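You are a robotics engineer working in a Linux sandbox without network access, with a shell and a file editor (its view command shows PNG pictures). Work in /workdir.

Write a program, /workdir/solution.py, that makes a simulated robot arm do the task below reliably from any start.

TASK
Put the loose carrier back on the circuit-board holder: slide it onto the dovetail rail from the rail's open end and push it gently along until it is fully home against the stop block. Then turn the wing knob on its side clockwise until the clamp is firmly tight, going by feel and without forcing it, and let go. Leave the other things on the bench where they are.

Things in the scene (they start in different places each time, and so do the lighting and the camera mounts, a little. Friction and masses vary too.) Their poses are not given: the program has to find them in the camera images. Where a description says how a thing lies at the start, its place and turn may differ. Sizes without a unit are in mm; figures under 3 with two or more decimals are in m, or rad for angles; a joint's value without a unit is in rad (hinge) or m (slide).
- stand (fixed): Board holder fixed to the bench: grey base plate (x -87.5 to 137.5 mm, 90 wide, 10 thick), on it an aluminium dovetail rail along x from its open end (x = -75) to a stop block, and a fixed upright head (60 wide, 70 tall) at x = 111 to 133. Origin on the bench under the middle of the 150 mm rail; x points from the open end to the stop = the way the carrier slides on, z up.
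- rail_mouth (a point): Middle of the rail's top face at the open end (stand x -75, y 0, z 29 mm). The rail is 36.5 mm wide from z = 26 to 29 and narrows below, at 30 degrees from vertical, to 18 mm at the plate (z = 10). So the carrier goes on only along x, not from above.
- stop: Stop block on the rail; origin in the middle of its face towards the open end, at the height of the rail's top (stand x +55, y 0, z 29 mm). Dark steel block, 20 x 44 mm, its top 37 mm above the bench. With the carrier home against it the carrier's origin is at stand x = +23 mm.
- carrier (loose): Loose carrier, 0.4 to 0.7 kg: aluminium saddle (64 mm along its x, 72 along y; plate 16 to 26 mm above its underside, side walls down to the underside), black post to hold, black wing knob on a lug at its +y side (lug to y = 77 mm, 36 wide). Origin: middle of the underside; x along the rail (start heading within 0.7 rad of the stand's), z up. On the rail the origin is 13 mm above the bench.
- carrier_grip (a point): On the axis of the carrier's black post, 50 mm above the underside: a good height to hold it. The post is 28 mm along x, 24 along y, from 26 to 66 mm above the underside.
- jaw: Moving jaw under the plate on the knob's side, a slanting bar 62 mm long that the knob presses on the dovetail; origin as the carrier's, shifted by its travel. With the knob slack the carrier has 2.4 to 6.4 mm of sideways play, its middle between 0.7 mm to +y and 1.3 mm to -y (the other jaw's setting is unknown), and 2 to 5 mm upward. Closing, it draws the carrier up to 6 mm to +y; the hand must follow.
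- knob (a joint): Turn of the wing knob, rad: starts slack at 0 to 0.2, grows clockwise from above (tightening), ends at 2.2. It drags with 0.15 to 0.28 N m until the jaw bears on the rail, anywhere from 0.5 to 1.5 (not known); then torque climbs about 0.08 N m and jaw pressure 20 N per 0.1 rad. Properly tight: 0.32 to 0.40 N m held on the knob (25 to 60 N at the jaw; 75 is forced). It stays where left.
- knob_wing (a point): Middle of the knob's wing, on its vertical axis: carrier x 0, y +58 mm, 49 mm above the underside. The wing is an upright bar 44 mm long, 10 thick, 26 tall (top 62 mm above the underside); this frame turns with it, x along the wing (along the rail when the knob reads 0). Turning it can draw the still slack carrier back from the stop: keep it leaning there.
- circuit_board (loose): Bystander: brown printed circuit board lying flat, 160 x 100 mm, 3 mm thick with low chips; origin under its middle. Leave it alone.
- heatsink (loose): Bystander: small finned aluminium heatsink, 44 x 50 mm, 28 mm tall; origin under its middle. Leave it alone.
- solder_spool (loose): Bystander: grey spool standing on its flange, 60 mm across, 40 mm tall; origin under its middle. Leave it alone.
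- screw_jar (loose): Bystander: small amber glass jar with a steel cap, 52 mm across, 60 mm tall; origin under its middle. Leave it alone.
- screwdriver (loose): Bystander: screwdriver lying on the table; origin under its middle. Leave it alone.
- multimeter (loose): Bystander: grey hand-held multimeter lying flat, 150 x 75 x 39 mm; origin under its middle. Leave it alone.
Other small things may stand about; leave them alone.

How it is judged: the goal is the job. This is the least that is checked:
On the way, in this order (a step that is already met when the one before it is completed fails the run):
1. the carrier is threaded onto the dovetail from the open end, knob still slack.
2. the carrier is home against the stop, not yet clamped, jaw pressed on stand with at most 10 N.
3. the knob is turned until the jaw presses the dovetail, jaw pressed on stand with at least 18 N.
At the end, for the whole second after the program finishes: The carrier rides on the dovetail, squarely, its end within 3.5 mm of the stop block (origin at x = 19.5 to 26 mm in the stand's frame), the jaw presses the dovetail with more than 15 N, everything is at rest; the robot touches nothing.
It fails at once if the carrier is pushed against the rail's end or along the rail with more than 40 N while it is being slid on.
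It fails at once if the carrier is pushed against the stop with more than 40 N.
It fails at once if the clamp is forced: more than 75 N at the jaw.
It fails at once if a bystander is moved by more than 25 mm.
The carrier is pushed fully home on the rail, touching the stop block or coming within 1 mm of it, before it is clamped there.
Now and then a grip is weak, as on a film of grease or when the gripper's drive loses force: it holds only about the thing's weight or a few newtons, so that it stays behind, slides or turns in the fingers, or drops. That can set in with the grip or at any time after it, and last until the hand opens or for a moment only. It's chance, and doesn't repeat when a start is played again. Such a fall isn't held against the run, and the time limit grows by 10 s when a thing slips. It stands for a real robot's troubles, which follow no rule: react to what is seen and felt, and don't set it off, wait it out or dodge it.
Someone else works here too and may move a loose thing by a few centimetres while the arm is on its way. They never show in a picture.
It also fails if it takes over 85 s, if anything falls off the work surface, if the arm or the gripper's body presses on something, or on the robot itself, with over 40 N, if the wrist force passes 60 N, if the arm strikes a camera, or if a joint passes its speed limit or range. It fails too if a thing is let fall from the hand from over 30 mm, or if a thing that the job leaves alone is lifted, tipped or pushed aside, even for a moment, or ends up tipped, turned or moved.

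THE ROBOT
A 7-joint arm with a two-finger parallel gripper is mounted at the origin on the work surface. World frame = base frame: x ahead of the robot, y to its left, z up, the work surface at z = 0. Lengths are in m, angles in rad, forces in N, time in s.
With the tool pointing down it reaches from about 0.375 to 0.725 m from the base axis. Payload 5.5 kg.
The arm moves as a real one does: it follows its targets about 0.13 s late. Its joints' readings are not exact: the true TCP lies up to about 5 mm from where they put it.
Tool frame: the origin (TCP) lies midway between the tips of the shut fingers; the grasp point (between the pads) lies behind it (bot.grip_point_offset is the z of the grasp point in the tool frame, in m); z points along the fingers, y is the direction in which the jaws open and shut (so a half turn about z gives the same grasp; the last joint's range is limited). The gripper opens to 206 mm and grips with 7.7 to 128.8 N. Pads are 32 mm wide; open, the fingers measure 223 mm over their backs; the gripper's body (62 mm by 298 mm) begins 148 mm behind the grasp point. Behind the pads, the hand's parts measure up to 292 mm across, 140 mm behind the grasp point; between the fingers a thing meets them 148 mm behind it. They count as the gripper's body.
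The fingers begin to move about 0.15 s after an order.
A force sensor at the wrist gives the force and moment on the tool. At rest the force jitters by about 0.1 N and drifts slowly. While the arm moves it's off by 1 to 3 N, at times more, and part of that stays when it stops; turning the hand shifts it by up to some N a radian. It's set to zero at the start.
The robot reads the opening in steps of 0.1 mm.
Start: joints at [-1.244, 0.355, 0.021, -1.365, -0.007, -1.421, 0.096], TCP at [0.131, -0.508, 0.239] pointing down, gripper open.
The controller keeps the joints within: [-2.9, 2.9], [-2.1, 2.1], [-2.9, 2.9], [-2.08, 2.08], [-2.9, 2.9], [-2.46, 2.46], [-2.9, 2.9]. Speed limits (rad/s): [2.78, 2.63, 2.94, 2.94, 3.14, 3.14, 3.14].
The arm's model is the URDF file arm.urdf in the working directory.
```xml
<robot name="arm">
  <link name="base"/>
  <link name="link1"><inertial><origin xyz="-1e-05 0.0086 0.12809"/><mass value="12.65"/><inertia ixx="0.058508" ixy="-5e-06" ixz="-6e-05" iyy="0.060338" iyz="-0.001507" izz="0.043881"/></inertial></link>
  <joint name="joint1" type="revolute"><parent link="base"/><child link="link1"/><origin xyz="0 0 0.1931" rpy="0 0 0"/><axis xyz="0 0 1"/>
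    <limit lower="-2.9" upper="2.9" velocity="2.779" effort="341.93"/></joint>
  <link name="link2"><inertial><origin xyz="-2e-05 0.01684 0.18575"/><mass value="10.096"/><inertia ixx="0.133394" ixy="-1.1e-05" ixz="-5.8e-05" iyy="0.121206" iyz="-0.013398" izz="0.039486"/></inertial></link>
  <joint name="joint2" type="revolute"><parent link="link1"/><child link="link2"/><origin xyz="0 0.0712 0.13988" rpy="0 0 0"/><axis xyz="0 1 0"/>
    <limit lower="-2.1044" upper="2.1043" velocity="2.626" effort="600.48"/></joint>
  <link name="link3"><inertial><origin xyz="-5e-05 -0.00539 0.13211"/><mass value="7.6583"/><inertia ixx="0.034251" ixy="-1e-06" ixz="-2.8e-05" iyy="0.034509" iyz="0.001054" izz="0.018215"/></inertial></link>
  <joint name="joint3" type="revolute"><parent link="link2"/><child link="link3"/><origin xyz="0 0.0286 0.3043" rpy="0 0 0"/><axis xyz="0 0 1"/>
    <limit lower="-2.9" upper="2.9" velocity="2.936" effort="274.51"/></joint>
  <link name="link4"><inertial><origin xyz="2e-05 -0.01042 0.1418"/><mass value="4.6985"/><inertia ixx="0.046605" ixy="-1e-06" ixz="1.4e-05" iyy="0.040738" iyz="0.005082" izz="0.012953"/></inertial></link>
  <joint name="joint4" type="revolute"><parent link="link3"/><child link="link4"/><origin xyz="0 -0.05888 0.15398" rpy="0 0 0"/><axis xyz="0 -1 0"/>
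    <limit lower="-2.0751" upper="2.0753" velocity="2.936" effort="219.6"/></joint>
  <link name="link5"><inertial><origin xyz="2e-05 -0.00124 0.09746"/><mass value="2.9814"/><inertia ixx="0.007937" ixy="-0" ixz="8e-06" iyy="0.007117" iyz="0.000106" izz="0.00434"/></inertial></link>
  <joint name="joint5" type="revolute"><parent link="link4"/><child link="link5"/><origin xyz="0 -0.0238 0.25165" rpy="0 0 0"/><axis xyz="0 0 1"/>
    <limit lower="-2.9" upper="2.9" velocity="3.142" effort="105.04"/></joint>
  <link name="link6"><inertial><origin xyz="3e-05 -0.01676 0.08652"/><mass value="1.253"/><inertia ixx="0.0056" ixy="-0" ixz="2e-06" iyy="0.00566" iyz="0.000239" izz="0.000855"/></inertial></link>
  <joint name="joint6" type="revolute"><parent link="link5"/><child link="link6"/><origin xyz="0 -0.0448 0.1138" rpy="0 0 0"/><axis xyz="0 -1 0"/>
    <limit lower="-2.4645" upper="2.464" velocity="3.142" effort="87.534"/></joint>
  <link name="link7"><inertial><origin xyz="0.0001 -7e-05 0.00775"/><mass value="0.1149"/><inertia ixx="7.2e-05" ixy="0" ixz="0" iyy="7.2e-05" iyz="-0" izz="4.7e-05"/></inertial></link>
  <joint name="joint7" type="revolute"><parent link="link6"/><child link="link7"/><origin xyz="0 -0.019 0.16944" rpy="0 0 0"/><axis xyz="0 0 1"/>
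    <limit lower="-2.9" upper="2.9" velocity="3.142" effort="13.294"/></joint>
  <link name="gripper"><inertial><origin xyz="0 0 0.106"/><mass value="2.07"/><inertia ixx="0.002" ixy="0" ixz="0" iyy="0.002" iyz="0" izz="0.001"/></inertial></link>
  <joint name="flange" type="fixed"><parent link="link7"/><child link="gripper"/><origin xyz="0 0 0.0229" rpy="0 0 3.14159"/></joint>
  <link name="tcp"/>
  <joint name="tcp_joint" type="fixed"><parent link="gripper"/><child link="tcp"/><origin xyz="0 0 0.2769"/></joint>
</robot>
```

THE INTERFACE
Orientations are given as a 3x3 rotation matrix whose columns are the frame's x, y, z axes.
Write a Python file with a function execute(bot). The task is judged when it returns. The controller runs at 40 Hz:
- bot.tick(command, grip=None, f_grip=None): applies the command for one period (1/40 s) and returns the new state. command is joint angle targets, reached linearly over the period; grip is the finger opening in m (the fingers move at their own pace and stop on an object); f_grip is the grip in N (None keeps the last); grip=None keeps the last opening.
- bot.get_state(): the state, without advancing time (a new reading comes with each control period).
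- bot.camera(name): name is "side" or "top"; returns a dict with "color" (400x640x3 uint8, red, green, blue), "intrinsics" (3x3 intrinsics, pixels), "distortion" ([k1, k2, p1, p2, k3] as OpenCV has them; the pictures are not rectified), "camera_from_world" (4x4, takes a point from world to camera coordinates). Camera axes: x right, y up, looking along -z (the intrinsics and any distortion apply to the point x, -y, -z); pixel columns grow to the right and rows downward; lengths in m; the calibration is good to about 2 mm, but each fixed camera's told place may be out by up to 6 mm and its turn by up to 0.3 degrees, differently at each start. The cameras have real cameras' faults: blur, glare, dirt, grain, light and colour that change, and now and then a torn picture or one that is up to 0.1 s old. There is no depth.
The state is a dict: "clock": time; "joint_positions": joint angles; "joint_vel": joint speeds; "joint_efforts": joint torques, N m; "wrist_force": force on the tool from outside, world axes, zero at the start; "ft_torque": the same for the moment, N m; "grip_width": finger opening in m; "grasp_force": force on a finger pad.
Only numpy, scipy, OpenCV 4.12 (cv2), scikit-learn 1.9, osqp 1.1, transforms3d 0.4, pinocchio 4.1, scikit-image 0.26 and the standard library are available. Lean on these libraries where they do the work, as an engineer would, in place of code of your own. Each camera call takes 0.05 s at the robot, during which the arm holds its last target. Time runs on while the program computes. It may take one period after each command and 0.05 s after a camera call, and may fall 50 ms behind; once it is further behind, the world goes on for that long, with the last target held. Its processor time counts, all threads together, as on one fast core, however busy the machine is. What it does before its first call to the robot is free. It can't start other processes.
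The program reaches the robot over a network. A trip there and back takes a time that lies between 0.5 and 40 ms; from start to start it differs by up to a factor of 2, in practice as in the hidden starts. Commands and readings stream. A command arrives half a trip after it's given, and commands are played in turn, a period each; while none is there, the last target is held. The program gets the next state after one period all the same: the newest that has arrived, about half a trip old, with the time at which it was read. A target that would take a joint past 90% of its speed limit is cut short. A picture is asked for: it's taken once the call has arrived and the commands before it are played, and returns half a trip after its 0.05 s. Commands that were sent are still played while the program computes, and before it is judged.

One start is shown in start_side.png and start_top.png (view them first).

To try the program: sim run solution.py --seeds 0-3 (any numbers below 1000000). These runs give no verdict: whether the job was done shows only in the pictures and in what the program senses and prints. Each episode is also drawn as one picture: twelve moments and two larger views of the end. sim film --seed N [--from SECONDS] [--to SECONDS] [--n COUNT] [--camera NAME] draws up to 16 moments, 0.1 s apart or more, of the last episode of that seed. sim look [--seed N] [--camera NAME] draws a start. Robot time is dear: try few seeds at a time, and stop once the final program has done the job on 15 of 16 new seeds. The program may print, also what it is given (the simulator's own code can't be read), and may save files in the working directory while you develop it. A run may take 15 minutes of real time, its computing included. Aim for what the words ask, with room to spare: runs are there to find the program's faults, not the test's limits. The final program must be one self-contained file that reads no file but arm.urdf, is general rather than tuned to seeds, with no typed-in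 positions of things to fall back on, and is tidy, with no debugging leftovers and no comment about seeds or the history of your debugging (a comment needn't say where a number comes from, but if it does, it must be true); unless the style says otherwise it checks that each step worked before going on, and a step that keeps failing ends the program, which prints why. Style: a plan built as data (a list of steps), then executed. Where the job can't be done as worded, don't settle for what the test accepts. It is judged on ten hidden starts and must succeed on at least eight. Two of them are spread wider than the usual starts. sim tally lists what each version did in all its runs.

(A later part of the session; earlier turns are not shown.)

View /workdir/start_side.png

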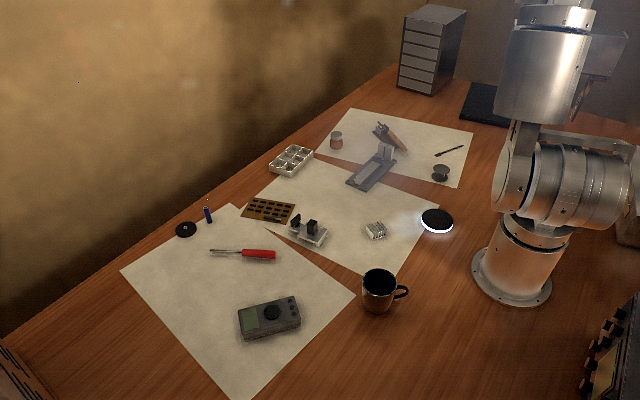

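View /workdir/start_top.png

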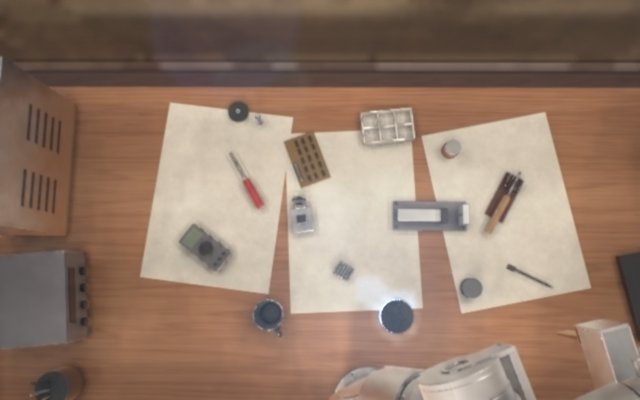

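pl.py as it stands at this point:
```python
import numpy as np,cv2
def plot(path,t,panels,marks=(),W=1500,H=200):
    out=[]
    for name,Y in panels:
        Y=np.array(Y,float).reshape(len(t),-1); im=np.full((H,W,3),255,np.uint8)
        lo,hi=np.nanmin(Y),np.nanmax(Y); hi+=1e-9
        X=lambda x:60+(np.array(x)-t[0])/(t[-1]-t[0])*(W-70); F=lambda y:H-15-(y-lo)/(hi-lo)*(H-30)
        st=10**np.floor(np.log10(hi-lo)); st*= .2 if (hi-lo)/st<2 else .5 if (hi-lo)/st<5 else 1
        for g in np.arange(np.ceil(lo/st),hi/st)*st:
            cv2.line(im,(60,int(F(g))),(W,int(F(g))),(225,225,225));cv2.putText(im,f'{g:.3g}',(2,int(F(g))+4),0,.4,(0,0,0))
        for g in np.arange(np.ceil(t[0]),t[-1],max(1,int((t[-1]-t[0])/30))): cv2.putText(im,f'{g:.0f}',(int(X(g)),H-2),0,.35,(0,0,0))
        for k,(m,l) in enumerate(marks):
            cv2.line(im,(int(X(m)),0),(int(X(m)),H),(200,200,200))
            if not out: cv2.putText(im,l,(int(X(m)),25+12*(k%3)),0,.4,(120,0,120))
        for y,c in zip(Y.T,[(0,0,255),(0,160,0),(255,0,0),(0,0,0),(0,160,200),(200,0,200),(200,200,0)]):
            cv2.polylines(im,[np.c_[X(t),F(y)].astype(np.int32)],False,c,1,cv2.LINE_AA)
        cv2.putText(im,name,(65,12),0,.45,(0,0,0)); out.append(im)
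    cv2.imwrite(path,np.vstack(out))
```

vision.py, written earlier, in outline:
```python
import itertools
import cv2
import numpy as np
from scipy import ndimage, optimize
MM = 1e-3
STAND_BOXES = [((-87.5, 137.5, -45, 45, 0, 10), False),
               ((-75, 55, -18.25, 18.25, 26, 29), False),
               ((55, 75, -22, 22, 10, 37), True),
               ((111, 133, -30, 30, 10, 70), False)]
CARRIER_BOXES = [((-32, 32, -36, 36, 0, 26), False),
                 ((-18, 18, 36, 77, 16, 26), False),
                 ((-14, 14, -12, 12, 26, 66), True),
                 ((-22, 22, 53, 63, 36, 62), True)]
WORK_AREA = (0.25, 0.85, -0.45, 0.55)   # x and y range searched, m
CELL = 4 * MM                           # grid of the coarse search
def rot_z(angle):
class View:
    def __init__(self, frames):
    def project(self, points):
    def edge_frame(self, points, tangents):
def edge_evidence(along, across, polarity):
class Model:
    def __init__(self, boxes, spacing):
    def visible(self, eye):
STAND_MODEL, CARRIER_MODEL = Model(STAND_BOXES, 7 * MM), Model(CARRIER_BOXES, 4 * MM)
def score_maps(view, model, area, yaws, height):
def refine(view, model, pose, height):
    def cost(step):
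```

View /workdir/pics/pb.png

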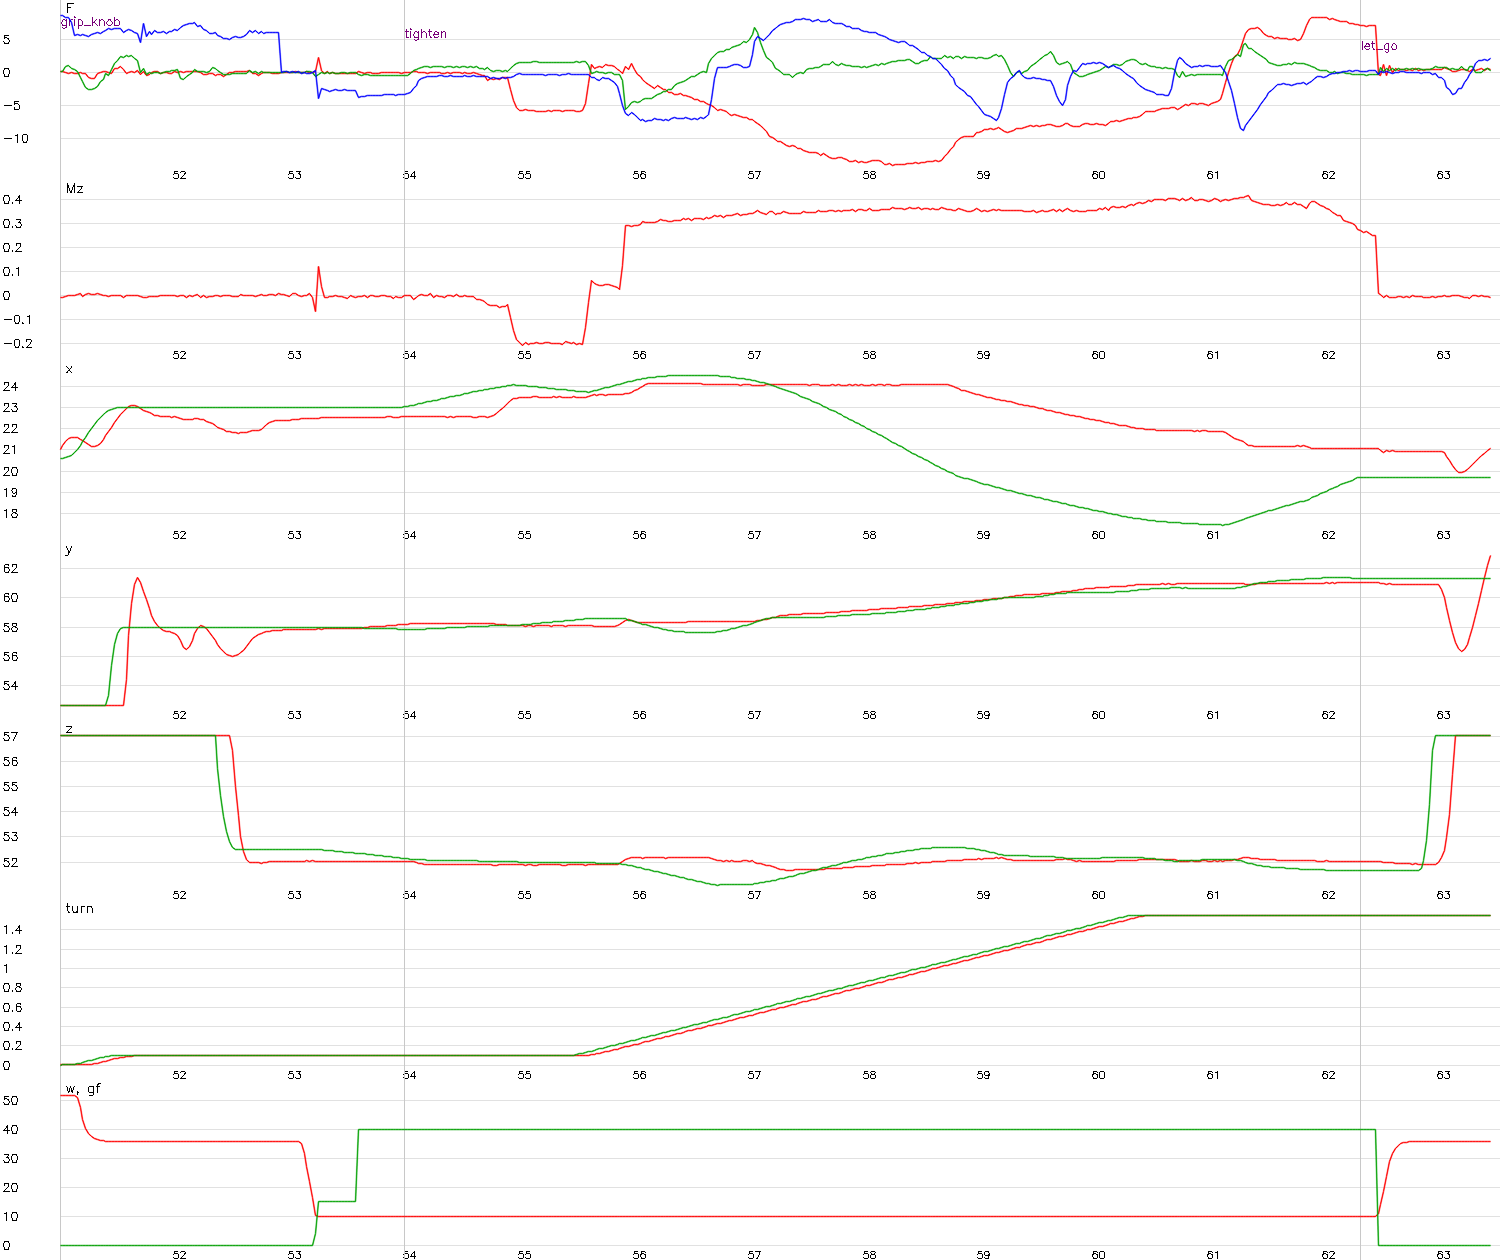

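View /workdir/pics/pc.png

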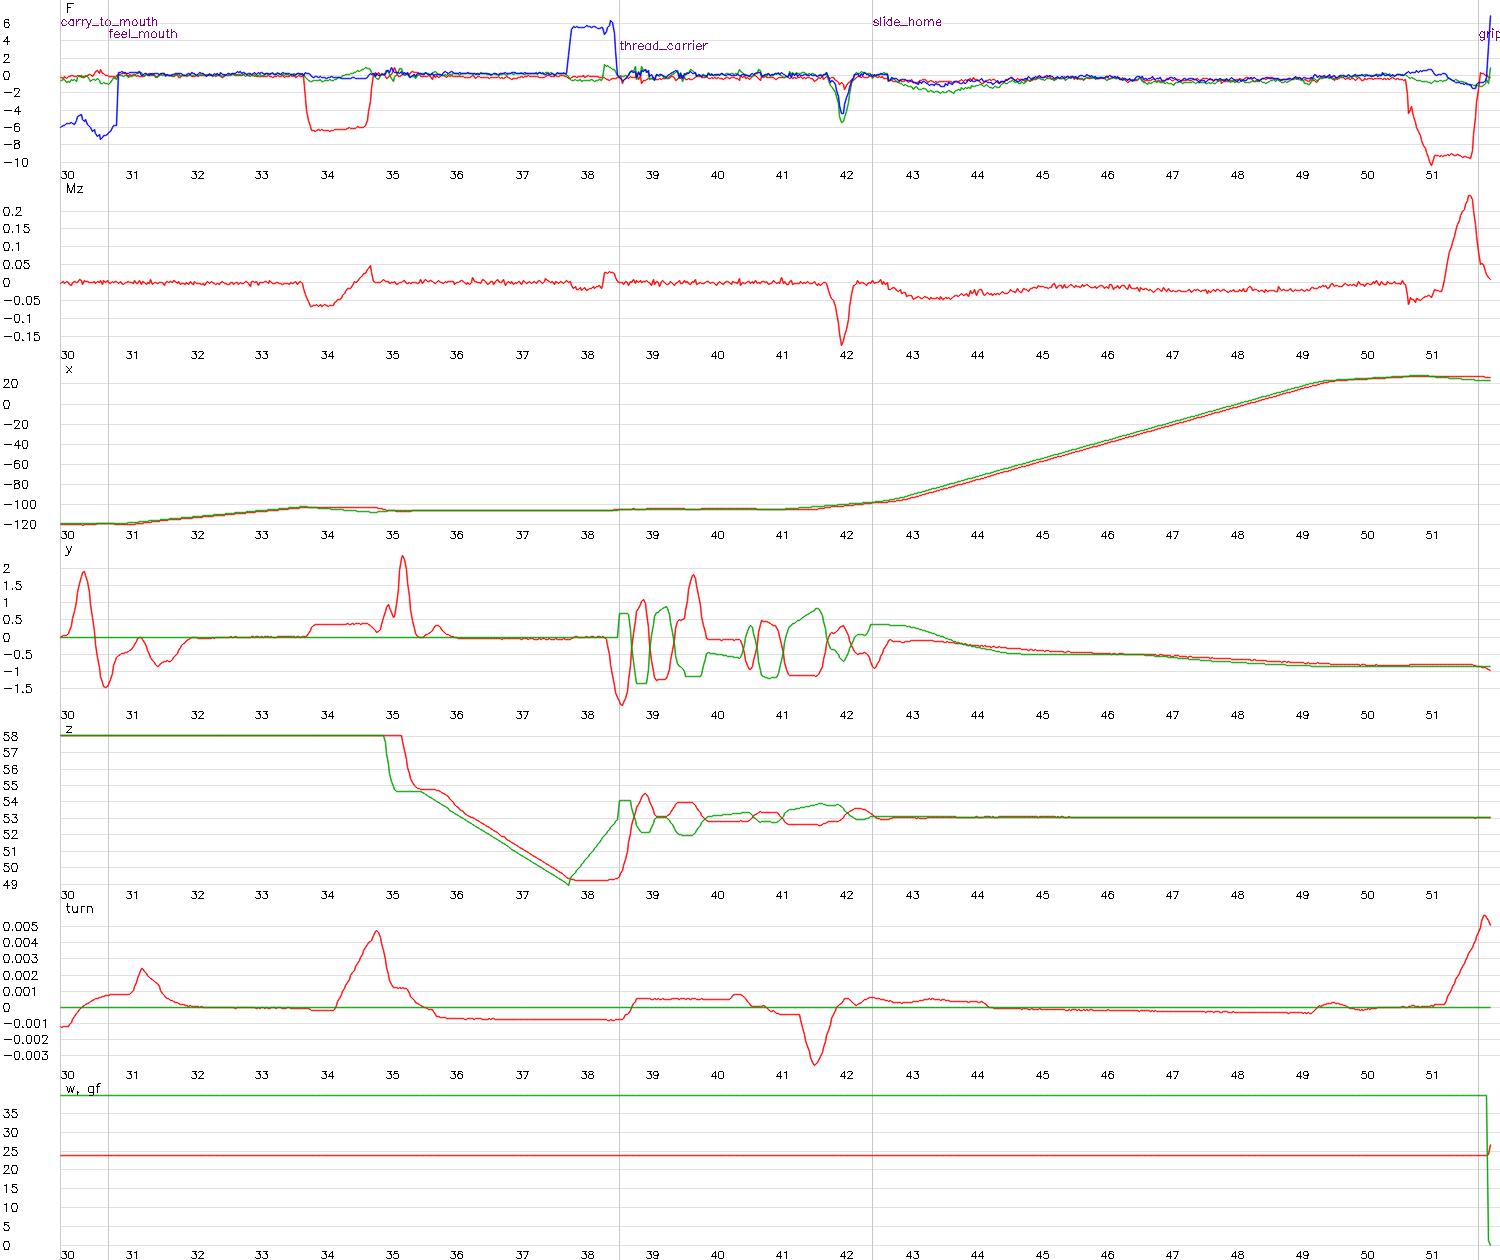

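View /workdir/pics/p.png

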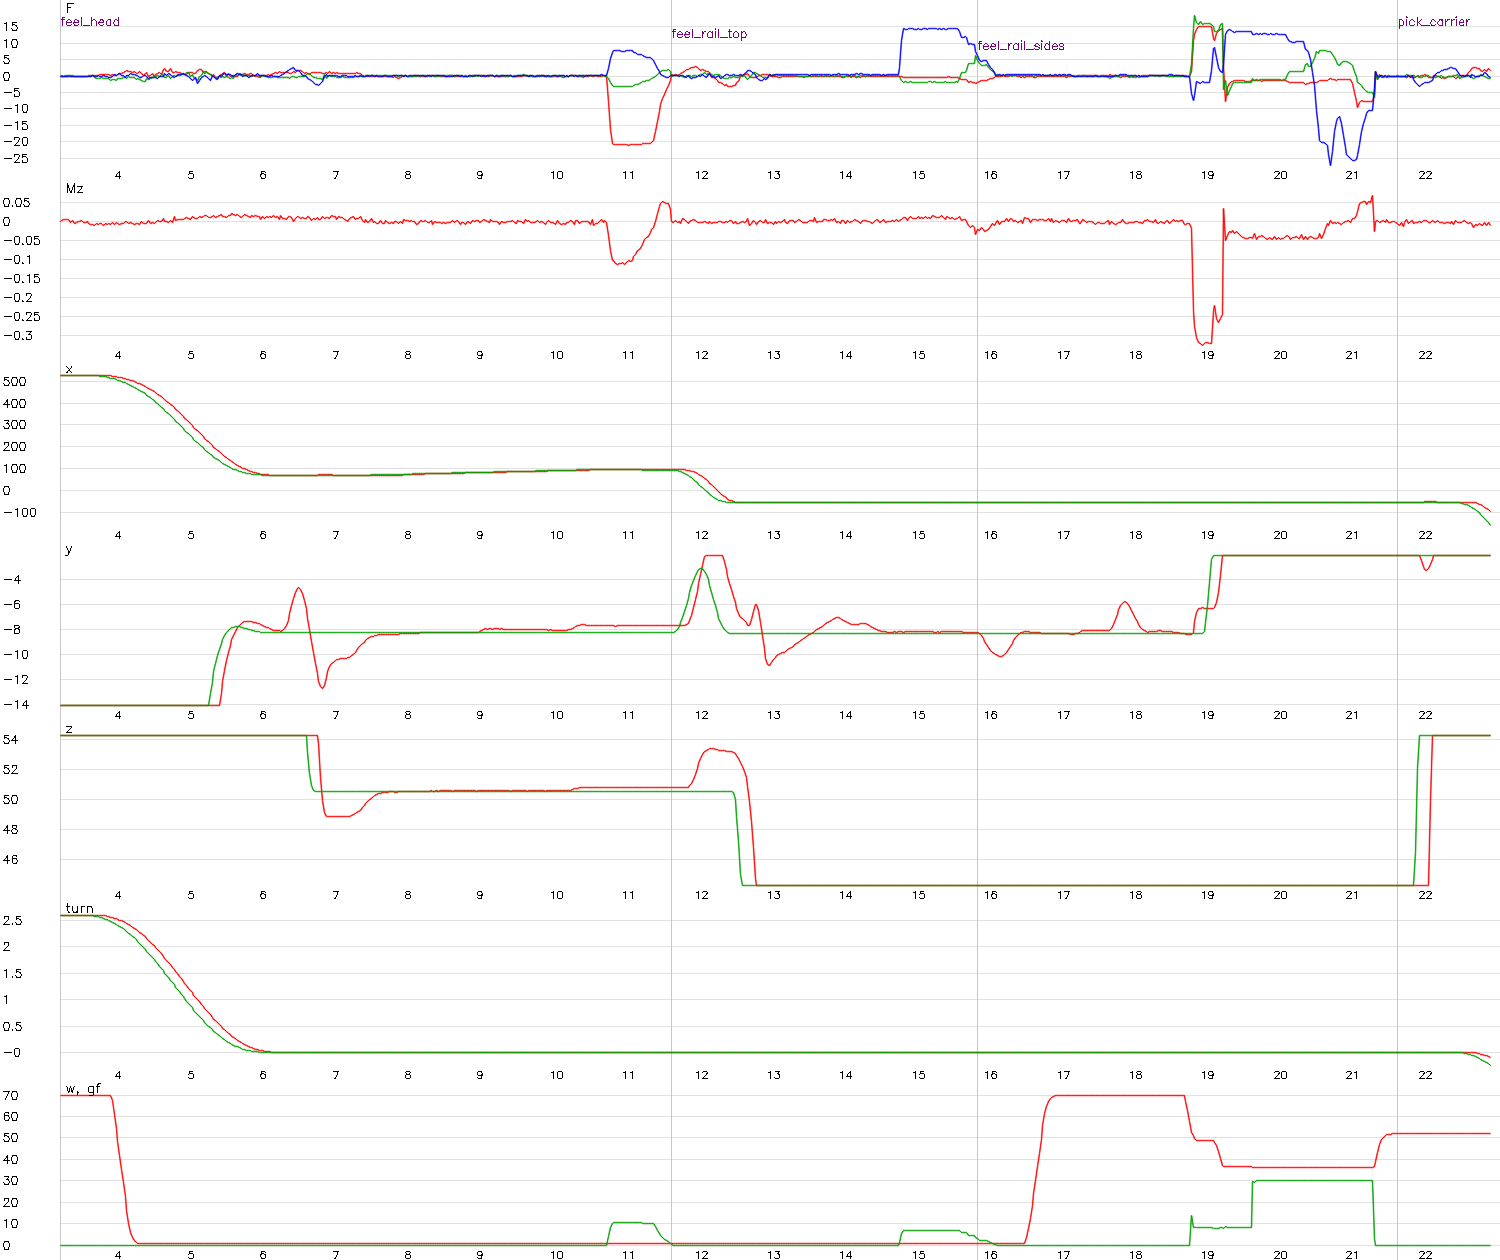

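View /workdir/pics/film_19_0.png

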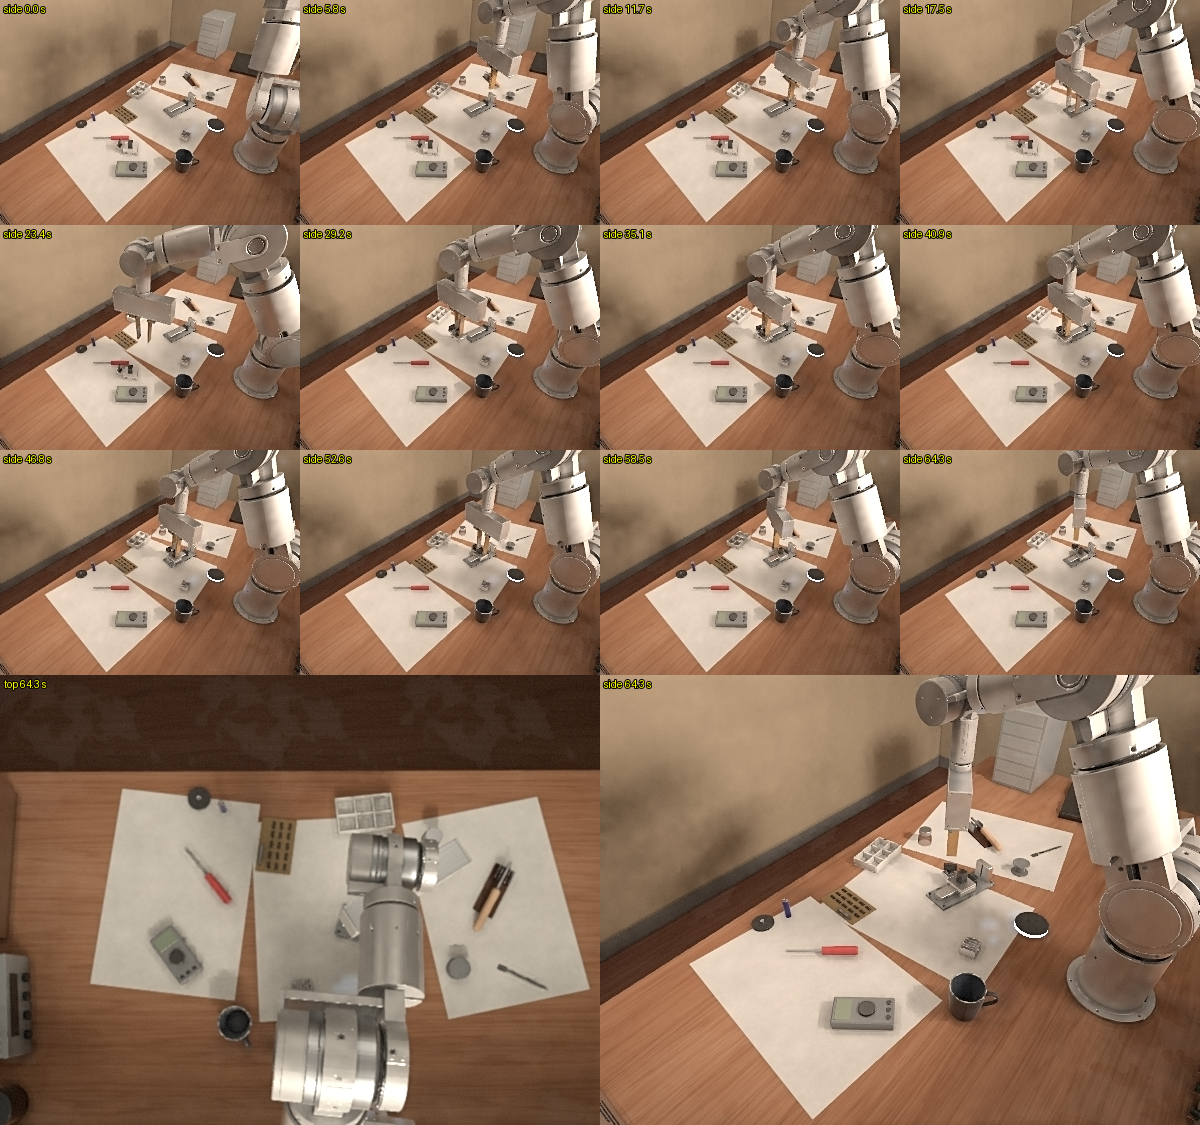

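```bash
cd /workdir; cat > p2.py <<'E'
import pickle,sys,numpy as np,pinocchio as pin
from pl import plot
L,p=pickle.load(open('data/exp.pkl','rb'))
m=pin.buildModelFromUrdf('arm.urdf');d=m.createData();f=m.getFrameId('tcp')
t=np.array([l[1]['clock'] for l in L]);g=lambda k:np.array([l[1][k] for l in L])
Q=np.array([l[4] for l in L]);q=g('joint_positions');v=g('joint_vel');tau=g('joint_efforts')
G=np.array([pin.computeGeneralizedGravity(m,d,x).copy() for x in q])
ext=np.array([pin.computeFrameJacobian(m,d,x,m.getFrameId('gripper'),pin.LOCAL_WORLD_ALIGNED).T@np.r_[F,M] for x,F,M in zip(q,g('wrist_force'),g('ft_torque'))])
k=(t>4.8)&(t<22)
plot('pics/p.png',t[k],[(f'j{j+1}: err mrad, tau-G, ext, vel*200',np.c_[((Q-q)[:,j]*1e3).clip(-12,12),(tau-G)[:,j].clip(-25,25),ext[:,j],(v[:,j]*200).clip(-5,5)][k]) for j in (0,1,3,4,5)],H=290)
E
python3 p2.py
```

View /workdir/pics/p.png

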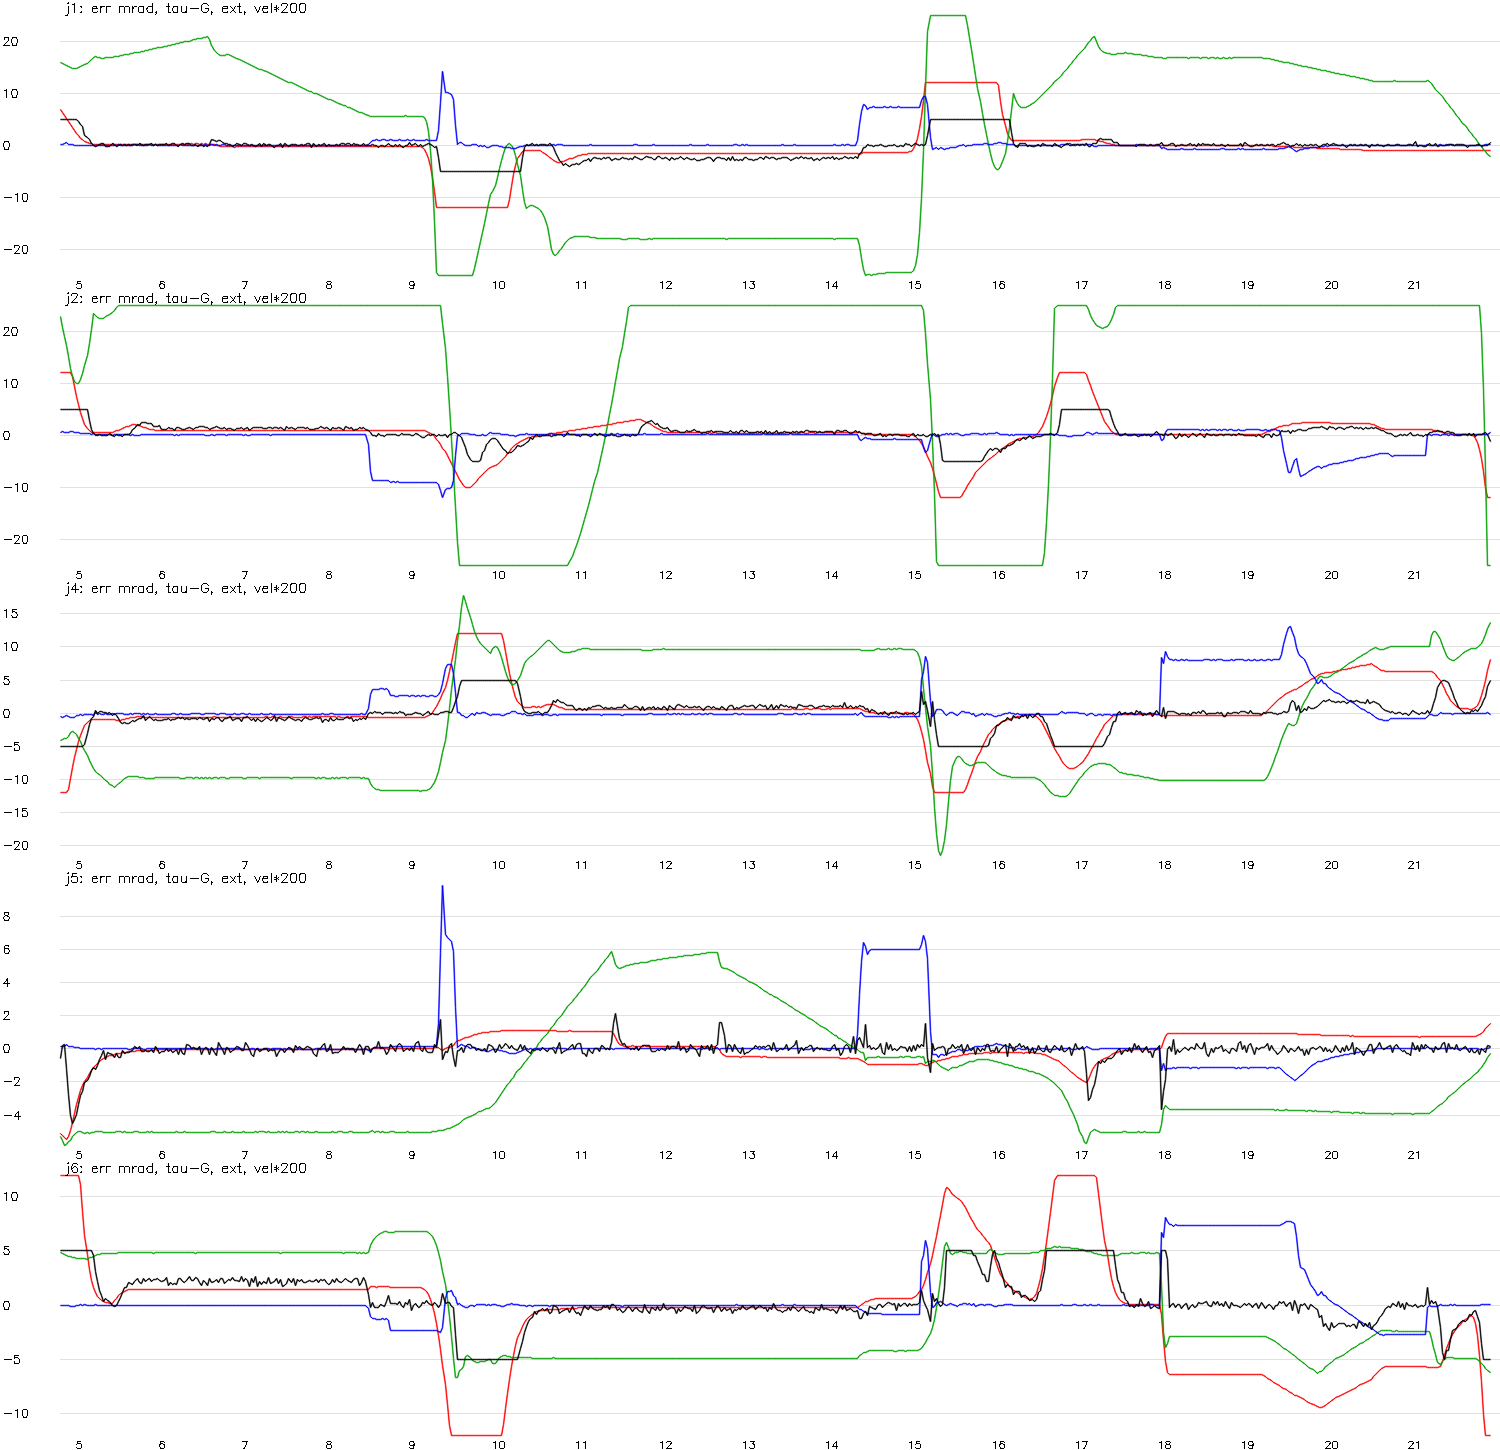

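```bash
cd /workdir; cat > p3.py <<'E'
import pickle,sys,numpy as np,pinocchio as pin,glob
from vision import rot_z
np.set_printoptions(precision=2,suppress=True,linewidth=200)
m=pin.buildModelFromUrdf('arm.urdf');d=m.createData();f=m.getFrameId('tcp')
def ik(q,p):
    R=rot_z(p[3])@np.diag([1.,-1,-1]);q=q.copy();k=[0,1,3,4,5,6]
    for _ in range(4):
        pin.framesForwardKinematics(m,d,q);T=d.oMf[f].copy();J=pin.computeFrameJacobian(m,d,q,f,pin.LOCAL_WORLD_ALIGNED)
        q[k]+=np.linalg.solve(J[:,k],np.r_[p[:3]-T.translation,pin.log3(R@T.rotation.T)])
    return q
for fn in ['data/exp.pkl']+sorted(glob.glob('data/log_*')):
    L,_=pickle.load(open(fn,'rb'));g=lambda k:np.array([l[1][k] for l in L])
    q=g('joint_positions');v=g('joint_vel');tau=g('joint_efforts');F=g('wrist_force');M=g('ft_torque')
    Q=[];x=q[0].copy()
    for l in L: x=ik(x,l[2]);Q.append(x)
    Q=np.array(Q)
    G=np.array([pin.computeGeneralizedGravity(m,d,x).copy() for x in q])
    ext=np.array([pin.computeFrameJacobian(m,d,x,m.getFrameId('gripper'),pin.LOCAL_WORLD_ALIGNED).T@np.r_[a,b] for x,a,b in zip(q,F,M)])
    fr=tau-G+ext; vs=np.gradient(q,axis=0)*40; acc=np.abs(np.gradient(vs,axis=0)).max(1)
    print(fn,'noise q',np.std(np.diff(q[:8,2]))*1e3)
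    for j in (0,1,3,4,5,6):
        s=[]
        for sg in(1,-1):
            k=(sg*vs[:,j]>.003)&(sg*vs[:,j]<.05)&(acc<.004); s.append(np.percentile(fr[k,j],[20,50,80]) if k.sum()>3 else None)
        e=lambda n:np.roll(Q[:,j],n)-q[:,j]
        A=np.c_[tuple(np.diff(np.roll(Q[:,j],n)) for n in range(0,6))+(np.diff(q[:,j]),np.diff(v[:,j]),e(2)[1:]/40)]
        y=np.diff((tau-G)[:,j]);out=[]
        for k in ((np.linalg.norm(F,axis=1)[1:]>8)&(np.abs(vs[1:]).max(1)<.5),):
            out.append(np.linalg.lstsq(A[k],y[k],rcond=None)[0])
        print(j+1,s,np.round(out[0]),round(out[0][:6].sum()))
    # integrator activity against force, joint 2 stuck
    Fn=np.linalg.norm(F,axis=1)
    for lo,hi in((0,1),(1,2),(2,3),(3,4),(4,5),(5,6),(6,8),(8,30)):
        r=[]
        for j,kp in((0,5000),(1,9000),(3,3000)):
            e=np.roll(Q[:,j],2)-q[:,j];k=(Fn[1:]>lo)&(Fn[1:]<=hi)&(np.abs(vs[1:,j])<.001)&(np.abs(e[1:])>3e-4)&(np.abs(np.diff(e))<1e-4)
            A=np.c_[np.diff(e),e[1:]/40][k]
            r.append((int(k.sum()),np.round(np.linalg.lstsq(A,np.diff(tau[:,j])[k],rcond=None)[0][1]) if k.sum()>4 else None))
        print('  F',lo,hi,[(a,None if b is None else int(b)) for a,b in r])
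E
python3 p3.py
```

```text
data/exp.pkl noise q 0.009805350868358754
1 [array([17.61, 17.96, 18.53]), array([-18.14, -18.08, -18.04])] [ -751.  3602.   172.  3563. -2866.  -444. -4070.  -209. -3368.] 3276
2 [array([31.57, 31.75, 31.8 ]), array([-30.73, -30.39, -30.06])] [-1589.  3783.  4102.  1444.    59.  1102. -8028.   -65. -2200.] 8901
4 [array([9.33, 9.42, 9.49]), array([-9.98, -9.92, -9.87])] [  461.   388.   936.   362.    42.   167. -2124.    -7.   146.] 2356
5 [array([4.92, 5.  , 5.11]), None] [  2998.  -4621.    955.  15372. -20249.   4956.  -1510.    -13.   -143.] -590
6 [array([4.75, 4.78, 4.8 ]), array([-5.08, -4.99, -4.94])] [   11.   254.   -69.   382.   -45.   668. -1374.   -21.    18.] 1201
7 [array([0.48, 0.5 , 0.52]), array([-0.53, -0.51, -0.5 ])] [  28.  -35.   87.   48.   83.  152. -406.   -5.   -1.] 363
  F 0 1 [(187, 7), (71, 742), (26, 88)]
  F 1 2 [(20, 9494), (0, None), (0, None)]
  F 2 3 [(6, 18295), (0, None), (0, None)]
  F 3 4 [(0, None), (0, None), (0, None)]
  F 4 5 [(1, None), (0, None), (0, None)]
  F 5 6 [(0, None), (0, None), (0, None)]
  F 6 8 [(0, None), (0, None), (0, None)]
  F 8 30 [(117, 143), (44, 849), (95, 122)]
data/log_130522.pkl noise q 0.010966404440412034
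1 [array([16.6 , 17.41, 19.04]), array([-18.68, -18.52, -18.29])] [ -142.   339.  2173.  1343.   369.   -90. -3322.  -114.  1324.] 3992
2 [array([30.83, 31.9 , 32.9 ]), array([-32.49, -32.37, -32.22])] [  602.   474.  3296.  1340.   179. -1057. -5934.  -258.  6801.] 4834
4 [array([ 8.79,  9.5 , 10.41]), array([-10.14, -10.03,  -9.9 ])] [   79.   233.  1031.   444.  -296.  -333. -1585.   -46.  2736.] 1158
5 [array([4.81, 5.13, 5.2 ]), array([-5.3 , -5.17, -5.02])] [  274.   511.  -554.   -63.  1475.   346. -1465.    -7.   -41.] 1988
6 [array([4.67, 4.7 , 4.73]), array([-5.11, -5.03, -4.95])] [  -63.   100.   353.   180.   170.   290. -1159.   -27.   446.] 1030
7 [array([0.51, 0.53, 0.56]), array([-0.53, -0.52, -0.51])] [  -5.    7.   36.   15.   20.   23. -128.   -4.  376.] 95
  F 0 1 [(33, -1), (122, 261), (75, 1509)]
  F 1 2 [(74, 27815), (62, 25623), (29, 9824)]
  F 2 3 [(15, 17451), (24, 33732), (1, None)]
  F 3 4 [(5, 19069), (27, 33329), (13, 16506)]
  F 4 5 [(1, None), (3, None), (2, None)]
  F 5 6 [(129, 17783), (79, 31412), (44, 13999)]
  F 6 8 [(69, 938), (92, 27319), (57, 13115)]
  F 8 30 [(98, 1933), (163, 4726), (112, 52)]
data/log_155022.pkl noise q 0.014407478058457867
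1 [array([17.03, 18.12, 19.93]), array([-17.9 , -17.7 , -17.55])] [ -560.   681.  2151.  1107.   496.   106. -3410.   -62.   332.] 3980
2 [array([31.72, 32.05, 32.18]), array([-35.03, -31.96, -30.86])] [  378.  1011.  3910.   878.  -431.    -5. -6321.  -271.  2568.] 5741
4 [array([9.56, 9.67, 9.78]), array([-10.37,  -9.77,  -9.25])] [  258.   526.   803.   157.     2.    38. -2103.   -84.  3108.] 1784
5 [array([4.93, 4.99, 5.17]), array([-5.09, -4.9 , -4.81])] [  628.  -485.    -5.   644.   596.   444. -1070.    -3.   244.] 1822
6 [array([4.74, 4.78, 4.81]), array([-5.01, -4.98, -4.93])] [   41.   136.   322.   189.   210.   164. -1123.   -35.   167.] 1062
7 [array([0.5 , 0.53, 0.55]), array([-0.54, -0.52, -0.51])] [   2.   31.   72.   49.   67.   58. -288.   -4.  107.] 279
  F 0 1 [(101, 0), (101, 178), (96, -9)]
  F 1 2 [(65, 33711), (26, 27448), (21, 18346)]
  F 2 3 [(42, 10520), (19, 26213), (11, 7833)]
  F 3 4 [(27, 17106), (21, 31896), (17, 12956)]
  F 4 5 [(14, 16719), (5, 3634), (5, 13046)]
  F 5 6 [(132, 2385), (164, 28429), (84, 13508)]
  F 6 8 [(64, 190), (81, 4400), (72, 3745)]
  F 8 30 [(59, 1947), (149, 6207), (80, 2537)]
```

```bash
cd /workdir; cat > toy.py <<'E'
# one joint of my own model (PID + Stribeck friction + delay) against a spring, to check the compensator's margins
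import numpy as np
from pl import plot
def run(comp,delay,kc,kpe=1.,g=.3e-3,alpha=.25,share=.85,free=False,I_=5):
    kp,kd,F,r=4000*kpe,240*kpe,18,.5;q=v=0.;I=F;ref=0.;b=0.;cm=[0.]*8;hist=[0.]*8;out=[];meas=[(0,F,0)]*2;qp=0
    for k in range(320):
        t=k/40;qm,m,f=meas[-2 if delay>2 else -1];qm+=1e-5*np.random.randn();f+=.1*np.random.randn()
        wall=1e-3-(.8e-3*np.clip(t-3,0,4))
        if free: ref+=(4e-3 if t<1 else 0 if t<2 else -.5e-3 if t<5 else .3e-3)/r/40
        else: ref+=g*(f+4)/r/40
        if comp:
            ext=f*r;vel=(qm-qp)*40
            spring=4000*(ref-qm)
            drive=4000*(hist[-3]-qm)-240*vel
            held=m-drive
            ff=share*F*np.tanh((spring+ext)/(.1*F))
            b+=alpha*((ff-held)/4000-b)
        qp=qm;hist.append(ref+b);cm.append(ref+b);d=delay-(delay>2)
        for i in range(50):
            u=cm[-d-1]+(cm[-d]-cm[-d-1])*i/50;f=0 if free else -kc*max(0,q*r-wall)
            if abs(f)<7:I+=4*kp*(u-q)/2000
            m=kp*(u-q)-kd*v+I;net=m+f*r;fr=F*(1+.17*np.exp(-abs(v)/.003))
            nv=v+net/I_/2000;v=np.sign(nv)*max(0,abs(nv)-fr/I_/2000);q+=v/2000
        meas.append((q,m,f));out.append((ref-q)*r*1e3 if free else f)
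    return out
t=np.arange(320)/40
P=[]
for kc in(4e3,2e4,1e5):P.append((f'kc {kc}: none, d2, d3, d4, kp1.3',np.array([run(0,3,kc),run(1,2,kc),run(1,3,kc),run(1,4,kc),run(1,4,kc,1.3)]).T))
P.append(('free',np.array([run(0,3,0,free=1),run(1,2,0,free=1),run(1,3,0,free=1),run(1,4,0,free=1),run(1,4,0,1.3,free=1)]).T))
plot('pics/p.png',t,P,H=260)
E
python3 toy.py
```

View /workdir/pics/p.png

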